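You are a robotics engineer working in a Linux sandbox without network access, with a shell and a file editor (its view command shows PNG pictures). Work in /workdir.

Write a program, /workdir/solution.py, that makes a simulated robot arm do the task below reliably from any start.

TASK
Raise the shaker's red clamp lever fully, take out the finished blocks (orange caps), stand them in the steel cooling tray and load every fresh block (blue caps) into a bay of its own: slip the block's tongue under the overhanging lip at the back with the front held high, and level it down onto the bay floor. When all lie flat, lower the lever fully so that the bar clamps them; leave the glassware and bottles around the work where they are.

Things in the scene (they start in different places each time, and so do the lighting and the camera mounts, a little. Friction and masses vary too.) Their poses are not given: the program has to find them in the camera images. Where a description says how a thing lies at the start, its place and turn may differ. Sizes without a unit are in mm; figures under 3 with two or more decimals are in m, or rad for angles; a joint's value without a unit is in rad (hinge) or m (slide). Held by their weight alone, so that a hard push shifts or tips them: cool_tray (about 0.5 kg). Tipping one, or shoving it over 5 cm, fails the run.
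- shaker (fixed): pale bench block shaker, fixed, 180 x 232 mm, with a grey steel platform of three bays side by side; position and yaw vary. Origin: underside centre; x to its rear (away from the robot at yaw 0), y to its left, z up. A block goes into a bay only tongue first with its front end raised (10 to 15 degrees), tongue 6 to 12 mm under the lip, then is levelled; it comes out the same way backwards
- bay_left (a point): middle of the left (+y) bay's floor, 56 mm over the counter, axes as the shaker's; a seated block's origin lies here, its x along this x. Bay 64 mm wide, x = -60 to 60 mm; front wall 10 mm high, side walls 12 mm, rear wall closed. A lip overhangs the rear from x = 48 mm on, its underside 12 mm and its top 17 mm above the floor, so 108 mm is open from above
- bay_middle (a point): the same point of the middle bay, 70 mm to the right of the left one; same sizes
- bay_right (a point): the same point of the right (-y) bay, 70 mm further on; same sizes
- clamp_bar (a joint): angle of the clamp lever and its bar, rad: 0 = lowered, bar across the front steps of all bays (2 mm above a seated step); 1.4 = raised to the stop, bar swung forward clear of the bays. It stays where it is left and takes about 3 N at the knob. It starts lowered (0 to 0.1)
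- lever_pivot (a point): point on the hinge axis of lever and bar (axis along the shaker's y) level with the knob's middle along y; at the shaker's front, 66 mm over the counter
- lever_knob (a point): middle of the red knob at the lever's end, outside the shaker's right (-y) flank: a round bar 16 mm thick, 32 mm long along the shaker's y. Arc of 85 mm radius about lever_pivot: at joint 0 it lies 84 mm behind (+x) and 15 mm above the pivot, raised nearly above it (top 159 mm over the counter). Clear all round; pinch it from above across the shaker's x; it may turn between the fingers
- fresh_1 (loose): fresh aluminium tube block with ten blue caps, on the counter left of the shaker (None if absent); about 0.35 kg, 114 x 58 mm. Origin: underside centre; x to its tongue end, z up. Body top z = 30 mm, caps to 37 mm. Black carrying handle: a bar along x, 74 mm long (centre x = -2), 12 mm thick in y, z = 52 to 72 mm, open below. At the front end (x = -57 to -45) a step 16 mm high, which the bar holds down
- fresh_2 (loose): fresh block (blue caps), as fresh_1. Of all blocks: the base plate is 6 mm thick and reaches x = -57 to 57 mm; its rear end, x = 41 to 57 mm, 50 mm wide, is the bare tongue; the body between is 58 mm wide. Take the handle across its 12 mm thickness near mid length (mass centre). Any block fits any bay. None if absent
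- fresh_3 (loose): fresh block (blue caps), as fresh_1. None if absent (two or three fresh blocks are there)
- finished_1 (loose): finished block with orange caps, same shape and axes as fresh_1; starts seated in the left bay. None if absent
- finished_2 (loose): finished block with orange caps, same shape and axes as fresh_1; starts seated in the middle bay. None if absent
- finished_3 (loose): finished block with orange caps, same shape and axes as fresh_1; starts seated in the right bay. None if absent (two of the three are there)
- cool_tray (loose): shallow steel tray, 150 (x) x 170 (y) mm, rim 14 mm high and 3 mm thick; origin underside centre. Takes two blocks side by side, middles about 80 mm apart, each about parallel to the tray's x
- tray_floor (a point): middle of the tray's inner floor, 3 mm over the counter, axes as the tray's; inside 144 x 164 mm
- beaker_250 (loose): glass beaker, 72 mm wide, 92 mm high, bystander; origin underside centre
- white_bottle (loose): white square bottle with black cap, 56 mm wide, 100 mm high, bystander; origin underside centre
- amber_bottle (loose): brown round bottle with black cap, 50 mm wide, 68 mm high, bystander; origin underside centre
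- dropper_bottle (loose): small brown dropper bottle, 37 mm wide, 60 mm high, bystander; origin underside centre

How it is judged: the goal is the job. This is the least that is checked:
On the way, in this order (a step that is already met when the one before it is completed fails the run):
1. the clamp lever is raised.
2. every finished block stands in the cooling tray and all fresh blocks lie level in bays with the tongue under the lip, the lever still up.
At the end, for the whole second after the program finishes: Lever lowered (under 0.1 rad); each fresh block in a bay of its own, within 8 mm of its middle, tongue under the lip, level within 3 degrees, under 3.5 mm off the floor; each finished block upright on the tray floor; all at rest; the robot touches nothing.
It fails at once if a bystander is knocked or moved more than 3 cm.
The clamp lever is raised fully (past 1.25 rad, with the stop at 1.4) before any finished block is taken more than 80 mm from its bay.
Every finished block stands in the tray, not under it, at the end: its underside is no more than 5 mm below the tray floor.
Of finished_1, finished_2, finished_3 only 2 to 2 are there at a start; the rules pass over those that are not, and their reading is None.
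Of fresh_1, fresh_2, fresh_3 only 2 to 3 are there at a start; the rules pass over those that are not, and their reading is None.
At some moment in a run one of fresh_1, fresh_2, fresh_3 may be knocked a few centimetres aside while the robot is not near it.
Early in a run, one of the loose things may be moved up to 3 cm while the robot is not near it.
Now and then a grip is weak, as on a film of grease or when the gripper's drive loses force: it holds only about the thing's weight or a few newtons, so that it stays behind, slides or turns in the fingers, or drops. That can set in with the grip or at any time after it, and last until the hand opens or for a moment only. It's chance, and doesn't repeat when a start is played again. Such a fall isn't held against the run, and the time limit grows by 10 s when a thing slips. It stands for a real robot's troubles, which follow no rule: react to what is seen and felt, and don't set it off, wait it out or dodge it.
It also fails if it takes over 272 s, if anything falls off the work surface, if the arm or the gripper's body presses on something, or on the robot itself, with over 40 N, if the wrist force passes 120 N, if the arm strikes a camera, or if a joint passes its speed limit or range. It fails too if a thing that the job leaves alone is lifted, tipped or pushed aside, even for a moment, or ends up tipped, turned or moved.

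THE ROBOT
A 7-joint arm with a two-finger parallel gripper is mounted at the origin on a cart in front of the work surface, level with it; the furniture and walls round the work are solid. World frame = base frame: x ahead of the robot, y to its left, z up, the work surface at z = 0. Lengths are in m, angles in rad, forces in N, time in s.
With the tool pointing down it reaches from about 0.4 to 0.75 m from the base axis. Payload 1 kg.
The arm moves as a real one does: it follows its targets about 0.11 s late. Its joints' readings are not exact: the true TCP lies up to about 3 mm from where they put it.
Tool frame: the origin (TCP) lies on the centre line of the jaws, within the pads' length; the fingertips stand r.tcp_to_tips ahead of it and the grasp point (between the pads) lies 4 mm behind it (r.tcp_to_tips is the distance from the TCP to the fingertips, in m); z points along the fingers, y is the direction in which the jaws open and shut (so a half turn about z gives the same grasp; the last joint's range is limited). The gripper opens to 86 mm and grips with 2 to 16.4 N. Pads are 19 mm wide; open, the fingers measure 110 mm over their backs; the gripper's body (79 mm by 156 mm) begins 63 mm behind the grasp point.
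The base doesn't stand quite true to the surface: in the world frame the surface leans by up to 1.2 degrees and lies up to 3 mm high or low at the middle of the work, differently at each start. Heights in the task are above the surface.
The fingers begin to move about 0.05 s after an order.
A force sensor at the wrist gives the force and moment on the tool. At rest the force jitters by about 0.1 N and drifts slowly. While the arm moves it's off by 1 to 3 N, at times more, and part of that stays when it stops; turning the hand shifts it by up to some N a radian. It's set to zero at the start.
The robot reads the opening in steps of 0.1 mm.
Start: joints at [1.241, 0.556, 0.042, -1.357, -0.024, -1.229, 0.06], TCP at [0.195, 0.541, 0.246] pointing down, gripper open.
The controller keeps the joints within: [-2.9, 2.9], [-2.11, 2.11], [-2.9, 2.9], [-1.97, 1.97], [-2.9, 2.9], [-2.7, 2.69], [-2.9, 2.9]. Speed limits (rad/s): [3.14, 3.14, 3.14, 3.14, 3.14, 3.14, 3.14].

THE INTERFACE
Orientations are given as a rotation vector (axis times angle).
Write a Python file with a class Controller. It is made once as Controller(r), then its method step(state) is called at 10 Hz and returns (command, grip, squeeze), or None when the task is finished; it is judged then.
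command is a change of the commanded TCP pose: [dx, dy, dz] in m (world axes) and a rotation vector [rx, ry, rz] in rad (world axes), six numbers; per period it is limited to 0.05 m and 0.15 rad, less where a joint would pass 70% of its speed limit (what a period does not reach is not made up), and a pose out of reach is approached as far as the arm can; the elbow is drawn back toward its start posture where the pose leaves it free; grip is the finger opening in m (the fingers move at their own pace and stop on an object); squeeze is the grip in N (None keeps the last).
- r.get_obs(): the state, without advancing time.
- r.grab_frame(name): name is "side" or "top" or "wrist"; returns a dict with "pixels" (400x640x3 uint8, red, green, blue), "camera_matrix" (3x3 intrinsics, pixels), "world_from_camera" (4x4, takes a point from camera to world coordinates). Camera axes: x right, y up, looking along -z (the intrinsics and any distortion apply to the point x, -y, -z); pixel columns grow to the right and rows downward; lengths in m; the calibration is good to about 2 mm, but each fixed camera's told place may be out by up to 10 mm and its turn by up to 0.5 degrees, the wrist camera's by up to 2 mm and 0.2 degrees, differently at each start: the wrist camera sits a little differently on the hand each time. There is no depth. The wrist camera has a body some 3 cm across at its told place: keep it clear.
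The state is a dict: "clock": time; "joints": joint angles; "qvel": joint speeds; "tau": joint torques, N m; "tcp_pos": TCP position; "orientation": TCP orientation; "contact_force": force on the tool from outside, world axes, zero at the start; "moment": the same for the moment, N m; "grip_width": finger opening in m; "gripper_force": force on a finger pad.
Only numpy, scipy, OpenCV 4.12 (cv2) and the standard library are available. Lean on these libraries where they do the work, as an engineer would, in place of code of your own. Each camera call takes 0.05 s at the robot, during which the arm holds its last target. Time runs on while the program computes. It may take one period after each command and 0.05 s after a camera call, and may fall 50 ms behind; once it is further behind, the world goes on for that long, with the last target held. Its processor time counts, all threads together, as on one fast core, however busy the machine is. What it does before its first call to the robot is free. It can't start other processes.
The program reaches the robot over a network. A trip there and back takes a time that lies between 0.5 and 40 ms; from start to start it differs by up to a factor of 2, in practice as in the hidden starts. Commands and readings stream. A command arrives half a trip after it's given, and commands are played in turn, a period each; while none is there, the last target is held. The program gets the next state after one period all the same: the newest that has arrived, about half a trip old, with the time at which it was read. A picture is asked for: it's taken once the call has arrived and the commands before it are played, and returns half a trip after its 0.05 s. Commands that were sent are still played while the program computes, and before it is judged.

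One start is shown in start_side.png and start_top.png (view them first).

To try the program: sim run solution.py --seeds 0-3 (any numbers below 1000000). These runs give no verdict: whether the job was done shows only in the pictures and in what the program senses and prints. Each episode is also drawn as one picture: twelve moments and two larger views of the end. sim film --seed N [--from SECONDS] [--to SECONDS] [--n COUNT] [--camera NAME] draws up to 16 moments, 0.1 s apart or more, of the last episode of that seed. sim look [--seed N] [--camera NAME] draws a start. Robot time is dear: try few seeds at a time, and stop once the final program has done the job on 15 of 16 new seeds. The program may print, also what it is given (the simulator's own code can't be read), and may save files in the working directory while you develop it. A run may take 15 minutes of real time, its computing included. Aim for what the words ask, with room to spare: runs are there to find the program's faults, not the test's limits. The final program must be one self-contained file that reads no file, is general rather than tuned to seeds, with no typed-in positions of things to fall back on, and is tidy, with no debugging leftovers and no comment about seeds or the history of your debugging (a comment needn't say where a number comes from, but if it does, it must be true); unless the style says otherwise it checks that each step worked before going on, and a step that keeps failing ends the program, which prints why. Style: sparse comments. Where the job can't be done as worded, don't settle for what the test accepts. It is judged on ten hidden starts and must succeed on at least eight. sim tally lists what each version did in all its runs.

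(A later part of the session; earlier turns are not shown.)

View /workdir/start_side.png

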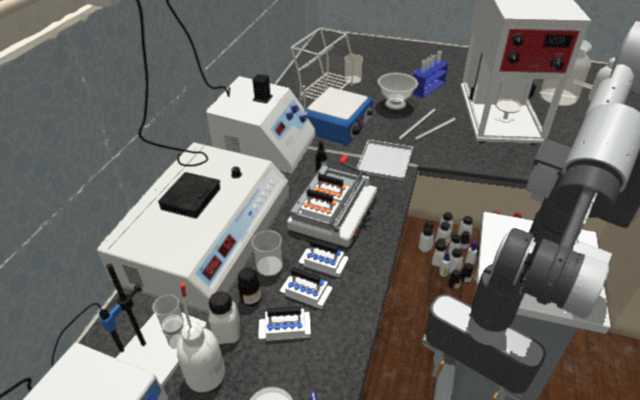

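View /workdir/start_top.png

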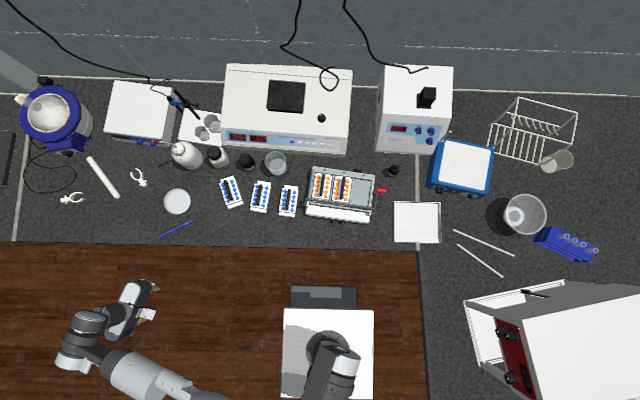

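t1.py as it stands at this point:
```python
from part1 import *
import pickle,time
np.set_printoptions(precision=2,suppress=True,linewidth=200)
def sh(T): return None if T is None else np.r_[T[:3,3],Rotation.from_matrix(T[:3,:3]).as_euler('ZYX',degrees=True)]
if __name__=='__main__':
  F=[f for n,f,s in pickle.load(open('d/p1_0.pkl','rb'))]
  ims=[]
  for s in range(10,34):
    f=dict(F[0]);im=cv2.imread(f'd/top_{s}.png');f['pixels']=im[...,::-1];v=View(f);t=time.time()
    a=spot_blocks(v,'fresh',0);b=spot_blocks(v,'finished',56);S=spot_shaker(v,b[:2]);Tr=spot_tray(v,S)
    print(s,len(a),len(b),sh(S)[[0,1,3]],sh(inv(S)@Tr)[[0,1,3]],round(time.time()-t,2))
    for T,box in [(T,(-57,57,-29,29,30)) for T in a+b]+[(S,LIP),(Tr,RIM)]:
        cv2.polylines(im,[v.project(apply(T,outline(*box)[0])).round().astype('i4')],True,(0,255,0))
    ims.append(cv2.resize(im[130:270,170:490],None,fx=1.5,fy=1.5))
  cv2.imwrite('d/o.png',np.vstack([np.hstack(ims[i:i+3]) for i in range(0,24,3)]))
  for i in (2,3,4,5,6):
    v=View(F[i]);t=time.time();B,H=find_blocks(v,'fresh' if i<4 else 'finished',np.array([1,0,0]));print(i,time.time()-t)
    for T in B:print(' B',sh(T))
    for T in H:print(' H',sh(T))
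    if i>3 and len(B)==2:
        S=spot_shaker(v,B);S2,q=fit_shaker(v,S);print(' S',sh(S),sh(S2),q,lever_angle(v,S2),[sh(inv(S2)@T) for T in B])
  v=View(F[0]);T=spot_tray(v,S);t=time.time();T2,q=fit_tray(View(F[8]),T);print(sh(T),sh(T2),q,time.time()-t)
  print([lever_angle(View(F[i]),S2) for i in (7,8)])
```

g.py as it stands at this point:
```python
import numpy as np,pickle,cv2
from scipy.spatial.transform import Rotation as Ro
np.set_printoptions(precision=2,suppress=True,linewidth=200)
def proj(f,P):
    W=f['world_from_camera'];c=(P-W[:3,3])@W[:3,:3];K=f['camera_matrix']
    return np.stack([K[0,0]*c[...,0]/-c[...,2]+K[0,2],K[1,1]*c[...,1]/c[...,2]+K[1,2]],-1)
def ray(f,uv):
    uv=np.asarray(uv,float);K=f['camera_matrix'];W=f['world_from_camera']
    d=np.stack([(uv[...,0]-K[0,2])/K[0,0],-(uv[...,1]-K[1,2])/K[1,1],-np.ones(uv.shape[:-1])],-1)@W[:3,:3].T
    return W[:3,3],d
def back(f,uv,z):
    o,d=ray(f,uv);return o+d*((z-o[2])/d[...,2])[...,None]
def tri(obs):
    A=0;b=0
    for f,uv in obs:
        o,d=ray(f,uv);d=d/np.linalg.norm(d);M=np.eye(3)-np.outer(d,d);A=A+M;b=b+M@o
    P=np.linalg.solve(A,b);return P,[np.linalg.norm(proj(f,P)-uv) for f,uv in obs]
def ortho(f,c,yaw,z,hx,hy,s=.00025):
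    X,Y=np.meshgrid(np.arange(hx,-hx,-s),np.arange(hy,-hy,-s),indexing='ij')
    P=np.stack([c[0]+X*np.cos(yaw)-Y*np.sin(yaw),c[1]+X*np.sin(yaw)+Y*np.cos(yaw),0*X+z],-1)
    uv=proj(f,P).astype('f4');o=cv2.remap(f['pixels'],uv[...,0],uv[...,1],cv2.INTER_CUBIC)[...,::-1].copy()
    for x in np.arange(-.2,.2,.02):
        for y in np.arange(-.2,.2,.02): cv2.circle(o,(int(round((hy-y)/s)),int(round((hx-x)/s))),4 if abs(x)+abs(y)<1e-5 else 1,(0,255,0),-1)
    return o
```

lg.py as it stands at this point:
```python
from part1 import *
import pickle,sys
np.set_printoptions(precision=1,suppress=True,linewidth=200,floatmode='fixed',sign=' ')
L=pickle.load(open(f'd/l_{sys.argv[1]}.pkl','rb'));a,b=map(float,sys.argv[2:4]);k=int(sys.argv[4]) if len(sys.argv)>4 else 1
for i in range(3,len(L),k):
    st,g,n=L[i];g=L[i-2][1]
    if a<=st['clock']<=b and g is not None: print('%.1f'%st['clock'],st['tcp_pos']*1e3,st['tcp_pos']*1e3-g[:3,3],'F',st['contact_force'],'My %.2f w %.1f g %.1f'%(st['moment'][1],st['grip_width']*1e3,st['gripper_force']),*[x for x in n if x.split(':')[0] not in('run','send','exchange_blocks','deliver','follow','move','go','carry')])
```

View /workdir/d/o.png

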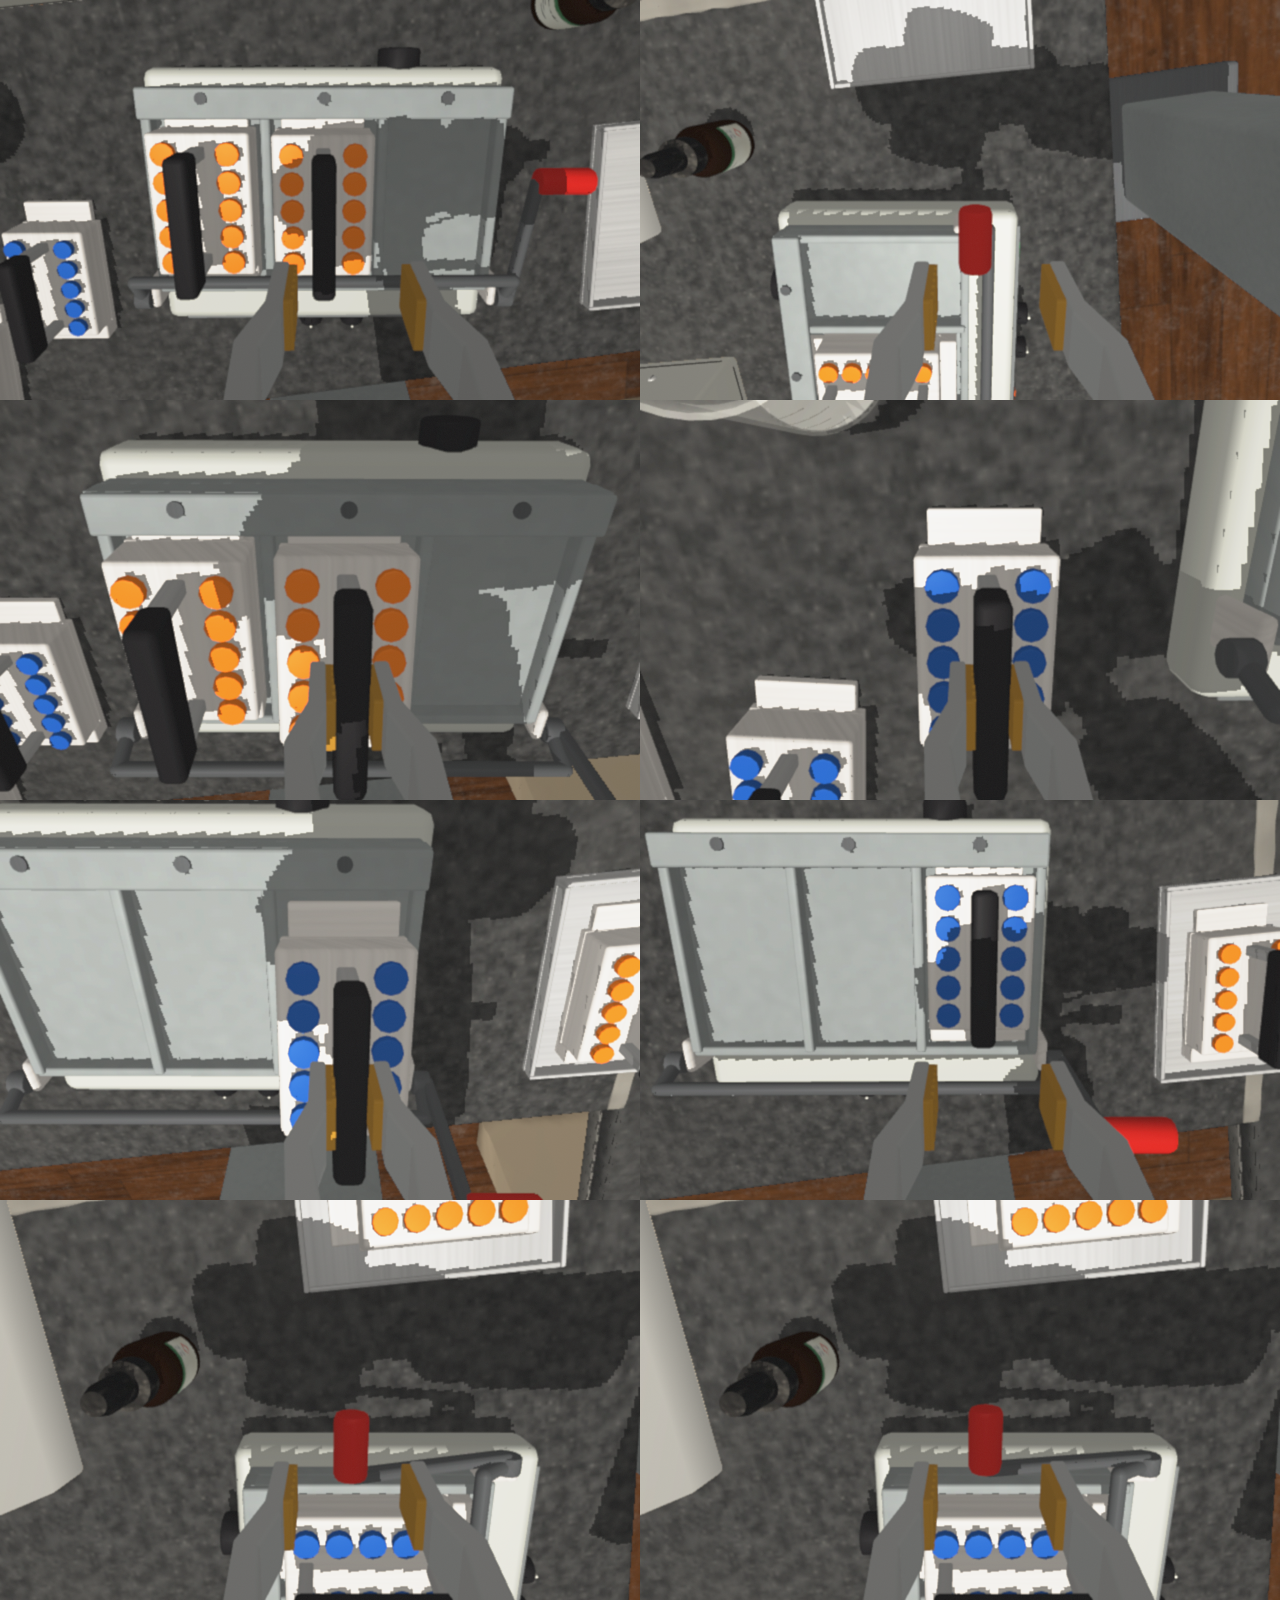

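```bash
cd /workdir; cat > a4.py <<'E'
from t1 import *
import g
F=[f for n,f,s in pickle.load(open('d/r_0.pkl','rb'))]
S=pose((565,-42.4,58.3),-7.6*DEG,0,.4*DEG)
for ang,idx in ((0.03,(1,2,3)),(1.4,range(4,34))):
    obs=[]
    for i in idx:
        v=View(F[i]);b=v.blobs('knob');b=b[b[:,2]>30];p=v.project(knob_at(S,ang))
        for x in b:
            if np.linalg.norm(x[:2]-p)<12: obs.append((F[i],x[:2]));print(i,x[:4],x[:2]-p,apply(inv(S),v.eye),lever_angle(v,S))
    P,e=g.tri(obs);print(apply(inv(S),P*1e3),np.array(e))
for i in (2,6,11,20,25,32):
    T,q=fit_shaker(View(F[i]),S);print(i,sh(inv(S)@T),q)
v=View(F[2]);T,q=fit_shaker(v,S);im=cv2.resize(v.rgb[60:150,120:530,::-1],None,fx=4,fy=4,interpolation=cv2.INTER_CUBIC)
for p in v.project(apply(T,outline(*LIP)[0])): cv2.circle(im,tuple(((p+.5-(120,60))*4).astype(int)),1,(0,0,255),-1)
o=[g.ortho(F[i],S[:2,3]/1e3-np.array([.06*.991,-.06*.132]),-7.6*DEG,.0583+.031,.04,.205) for i in (20,18)]
cv2.imwrite('d/o.png',np.vstack([im]+[x[:,:1640] for x in o]))
E
python3 a4.py;  python3 lg.py 0 70.3 75.4 1 | cut -c1-100
```

View /workdir/d/o.png

```text
1 [596.12 135.36  71.28   0.45] [0.86 0.16] [ 42.57  12.32 261.94] 0.04000000000000012
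2 [565.67 180.49  65.92   0.46] [1.11 0.28] [ 74.31   2.49 268.85] 0.04000000000000012
3 [344.79 241.37  73.98   0.54] [2.27 2.3 ] [  22.73 -212.23  213.47] 0.07000000000000015
[  12.3  -138.62   29.03] [0.62 0.83 1.67]
4 [334.98 239.03  71.45   0.53] [-6.25  4.56] [ -62.23 -211.84  286.13] 1.365000000000001
20 [506.97 333.09  79.31   0.41] [ 9.12 -6.11] [ 44.57 -59.16 263.43] 1.3600000000000012
33 [339.64 241.1   71.87   0.53] [-5.61  4.01] [ -60.5  -212.77  285.15] 1.3700000000000012
[ -67.61 -139.44   99.88] [2.61 5.47 2.68]
2 [ 0.08 -0.23  0.03  0.04  0.06  0.2 ] 0.6630434782608695
6 [-0.39  0.56  0.15 -0.08  0.01  0.32] 0.9347826086956522
11 [ 0.25  4.09  2.5  -0.11 -0.1  -0.06] 0.7608695652173914
20 [-1.38  0.46  0.72 -0.16 -0.11 -0.6 ] 0.9456521739130435
25 [-0.54  0.42  0.12 -0.08  0.01  0.3 ] 1.0
32 [ 0.28  3.84  2.53 -0.12 -0.1  -0.04] 0.7934782608695652
70.4 [ 439.6  276.5   64.4] [-0.8 -0.0 -0.4] F [ 3.6 -4.5 -1.7] My -0.14 w 11.9 g 16.4 take:11 pinch
70.5 [ 439.6  276.5   64.3] [-0.8 -0.0 -0.5] F [ 4.1 -4.3 -0.2] My -0.19 w 11.9 g 16.4 take:17
70.6 [ 439.6  276.5   64.3] [-0.9 -0.0 -0.5] F [ 4.3 -4.3 -0.5] My -0.21 w 11.9 g 16.4 take:17
70.7 [ 439.5  276.5   64.3] [-0.9 -0.1 -2.5] F [ 4.6 -4.1 -1.6] My -0.25 w 11.9 g 16.4 take:17
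70.8 [ 437.6  275.3   64.5] [-2.8 -1.2 -6.2] F [ 3.8 -3.8 -1.2] My -0.37 w 11.9 g 16.4 take:19 check
70.9 [ 434.9  273.5   65.7] [-5.6 -3.1 -7.1] F [ 3.4 -5.0 -4.4] My -0.07 w 11.9 g 16.4 take:19 check
71.0 [ 436.4  274.2   68.4] [-4.1 -2.3 -4.4] F [ 3.6 -4.4 -3.8] My -0.18 w 11.9 g 16.4 take:23
71.2 [ 438.2  275.4   70.9] [-2.2 -1.1 -1.8] F [ 3.7 -4.3 -3.9] My -0.16 w 11.9 g 16.4 take:23
71.3 [ 438.1  275.4   73.5] [-2.4 -1.2 -3.7] F [ 3.5 -4.4 -4.4] My -0.16 w 11.9 g 16.4 take:23
71.4 [ 437.8  275.7   81.9] [-2.7 -0.8 -6.9] F [ 3.4 -3.2 -4.8] My -0.15 w 11.9 g 16.4 take:23
71.5 [ 438.3  276.6   96.8] [-2.1  0.1 -8.4] F [ 4.9 -3.6 -3.9] My -0.20 w 11.9 g 16.4 take:23
71.6 [ 438.3  276.8  114.7] [-2.1  0.2 -9.3] F [ 4.0 -4.7 -4.6] My -0.16 w 11.9 g 16.4 take:23
71.7 [ 438.9  275.6  133.8] [-1.4 -1.0 -9.0] F [ 3.9 -4.7 -3.8] My -0.18 w 11.9 g 16.4 take:23
71.8 [ 439.5  274.8  151.8] [-0.7 -1.8 -7.4] F [ 3.7 -4.5 -3.2] My -0.18 w 11.9 g 16.4 take:23
71.9 [ 439.9  274.6  166.2] [-0.4 -2.0 -4.6] F [ 3.6 -5.3 -1.2] My -0.13 w 11.9 g 16.4 load:2
72.0 [ 439.5  275.4  173.7] [-0.7 -1.2 -1.5] F [ 3.7 -4.4 -3.1] My -0.19 w 11.9 g 16.4 load:2
72.1 [ 439.3  275.1  175.0] [-1.9  1.3 -0.2] F [ 3.7 -3.7 -3.2] My -0.18 w 11.9 g 16.4 load:2
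72.2 [ 441.6  270.0  174.8] [-2.7  4.4 -0.5] F [ 2.9 -3.7 -4.1] My -0.10 w 11.9 g 16.4 load:2
72.3 [ 447.9  260.7  176.3] [-1.0  7.8  0.9] F [ 4.9 -3.4 -3.2] My -0.27 w 11.9 g 16.4 load:2
72.4 [ 451.8  246.5  176.0] [-3.3 10.2  0.5] F [ 4.3 -5.1 -4.5] My -0.13 w 11.9 g 16.4 load:2
72.5 [ 458.4  229.5  175.8] [-4.0 13.1  0.2] F [ 4.1 -3.4 -4.3] My -0.18 w 11.9 g 16.4 load:2
72.6 [ 466.9  207.8  176.3] [-3.9 13.9  0.5] F [ 3.6 -3.0 -3.4] My -0.20 w 11.9 g 16.4 load:2
72.7 [ 476.2  184.0  176.4] [-3.7 14.7  0.4] F [ 3.0 -2.7 -3.8] My -0.19 w 11.9 g 16.4 load:2
72.8 [ 484.9  158.6  176.7] [-4.6 15.1  0.4] F [ 4.3 -4.5 -4.1] My -0.25 w 11.9 g 16.4 load:2
72.9 [ 492.0  131.6  177.5] [-7.2 14.6  1.0] F [ 3.0 -3.9 -4.9] My -0.08 w 11.9 g 16.4 load:2
73.0 [ 503.3  105.8  179.4] [-5.8 15.3  2.8] F [ 3.4 -4.8 -5.1] My -0.28 w 11.9 g 16.4 load:2
73.1 [ 512.4   79.8  179.5] [-6.2 15.1  2.7] F [ 4.1 -4.3 -4.4] My -0.16 w 11.9 g 16.4 load:2
73.2 [ 521.7   53.5  179.7] [-6.0 13.4  2.6] F [ 3.4 -4.1 -4.5] My -0.20 w 11.9 g 16.4 load:2
73.3 [ 530.4   28.2  180.1] [-5.7 10.6  2.8] F [ 3.7 -4.5 -3.9] My -0.20 w 11.9 g 16.4 load:2
73.4 [ 537.9    5.4  180.3] [-5.5  7.7  2.9] F [ 3.6 -5.2 -3.8] My -0.17 w 11.9 g 16.4 load:2
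73.5 [544.5 -12.6 180.3] [-5.0  6.4  2.7] F [ 4.3 -4.8 -4.0] My -0.20 w 11.9 g 16.4 load:2
73.6 [549.9 -27.4 180.2] [-4.4  4.3  2.6] F [ 3.4 -4.8 -3.2] My -0.16 w 11.9 g 16.4 load:2
73.7 [554.3 -37.7 179.2] [-3.0  2.1  1.5] F [ 3.9 -4.7 -2.8] My -0.23 w 11.9 g 16.4 load:3
73.8 [556.2 -42.1 178.1] [-2.1  0.5  0.3] F [ 4.1 -4.2 -3.7] My -0.23 w 11.9 g 16.4 load:3
73.9 [557.1 -42.3 177.3] [-1.5  0.3  1.0] F [ 3.9 -4.2 -3.8] My -0.22 w 11.9 g 16.4 load:3
74.0 [558.0 -41.4 174.7] [-1.2  1.3  2.2] F [ 3.4 -3.5 -2.9] My -0.24 w 11.9 g 16.4 load:3
74.1 [559.1 -41.5 169.7] [-1.1  1.2  2.4] F [ 3.6 -4.0 -3.6] My -0.29 w 11.9 g 16.4 load:3
74.2 [560.4 -41.8 163.9] [-0.8  1.0  2.2] F [ 3.7 -3.7 -3.6] My -0.35 w 11.9 g 16.4 load:3
74.3 [561.6 -41.8 157.8] [-0.4  1.1  1.4] F [ 3.4 -4.6 -4.8] My -0.41 w 11.9 g 16.4 load:3
74.4 [562.5 -42.0 152.6] [-0.1  0.9 -0.0] F [ 3.5 -4.3 -4.8] My -0.47 w 11.9 g 16.4 load:4 settle:2 
74.5 [562.8 -42.3 149.4] [-0.1  0.7 -1.8] F [ 3.2 -3.8 -4.9] My -0.54 w 11.9 g 16.4 load:4 settle:2 
74.6 [562.5 -42.6 149.5] [-0.5  0.3 -1.7] F [ 3.4 -3.8 -4.4] My -0.53 w 11.9 g 16.4 load:4 settle:5 
74.7 [562.7 -43.0 150.3] [-0.3 -0.0 -0.9] F [ 3.8 -4.1 -4.1] My -0.55 w 11.9 g 16.4 load:4 settle:9
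74.8 [562.1 -42.9 149.9] [-0.8  0.1 -1.3] F [ 3.1 -3.8 -4.8] My -0.49 w 11.9 g 16.4 load:4 settle:10
74.9 [562.3 -43.1 150.3] [-0.6 -0.2 -0.8] F [ 3.8 -4.0 -4.7] My -0.56 w 11.9 g 16.4 load:4 settle:10
75.0 [561.9 -43.3 150.3] [-1.0 -0.4 -0.8] F [ 3.3 -4.0 -4.9] My -0.52 w 11.9 g 16.4 load:4 settle:10
75.1 [562.2 -43.4 150.4] [-0.8 -0.5 -0.8] F [ 3.5 -3.8 -4.9] My -0.55 w 11.9 g 16.4 load:4 settle:5 
75.2 [562.2 -43.3 150.3] [-0.8 -0.4 -0.9] F [ 3.5 -3.8 -4.9] My -0.53 w 11.9 g 16.4 load:5 check_hol
75.3 [562.3 -43.4 150.3] [-0.6 -0.5 -0.9] F [ 3.5 -3.7 -4.7] My -0.54 w 11.9 g 16.4 load:5 check_hol
75.4 [562.4 -43.4 150.2] [-0.5 -0.5 -1.0] F [ 3.5 -3.8 -4.7] My -0.54 w 11.9 g 16.4 load:6
```

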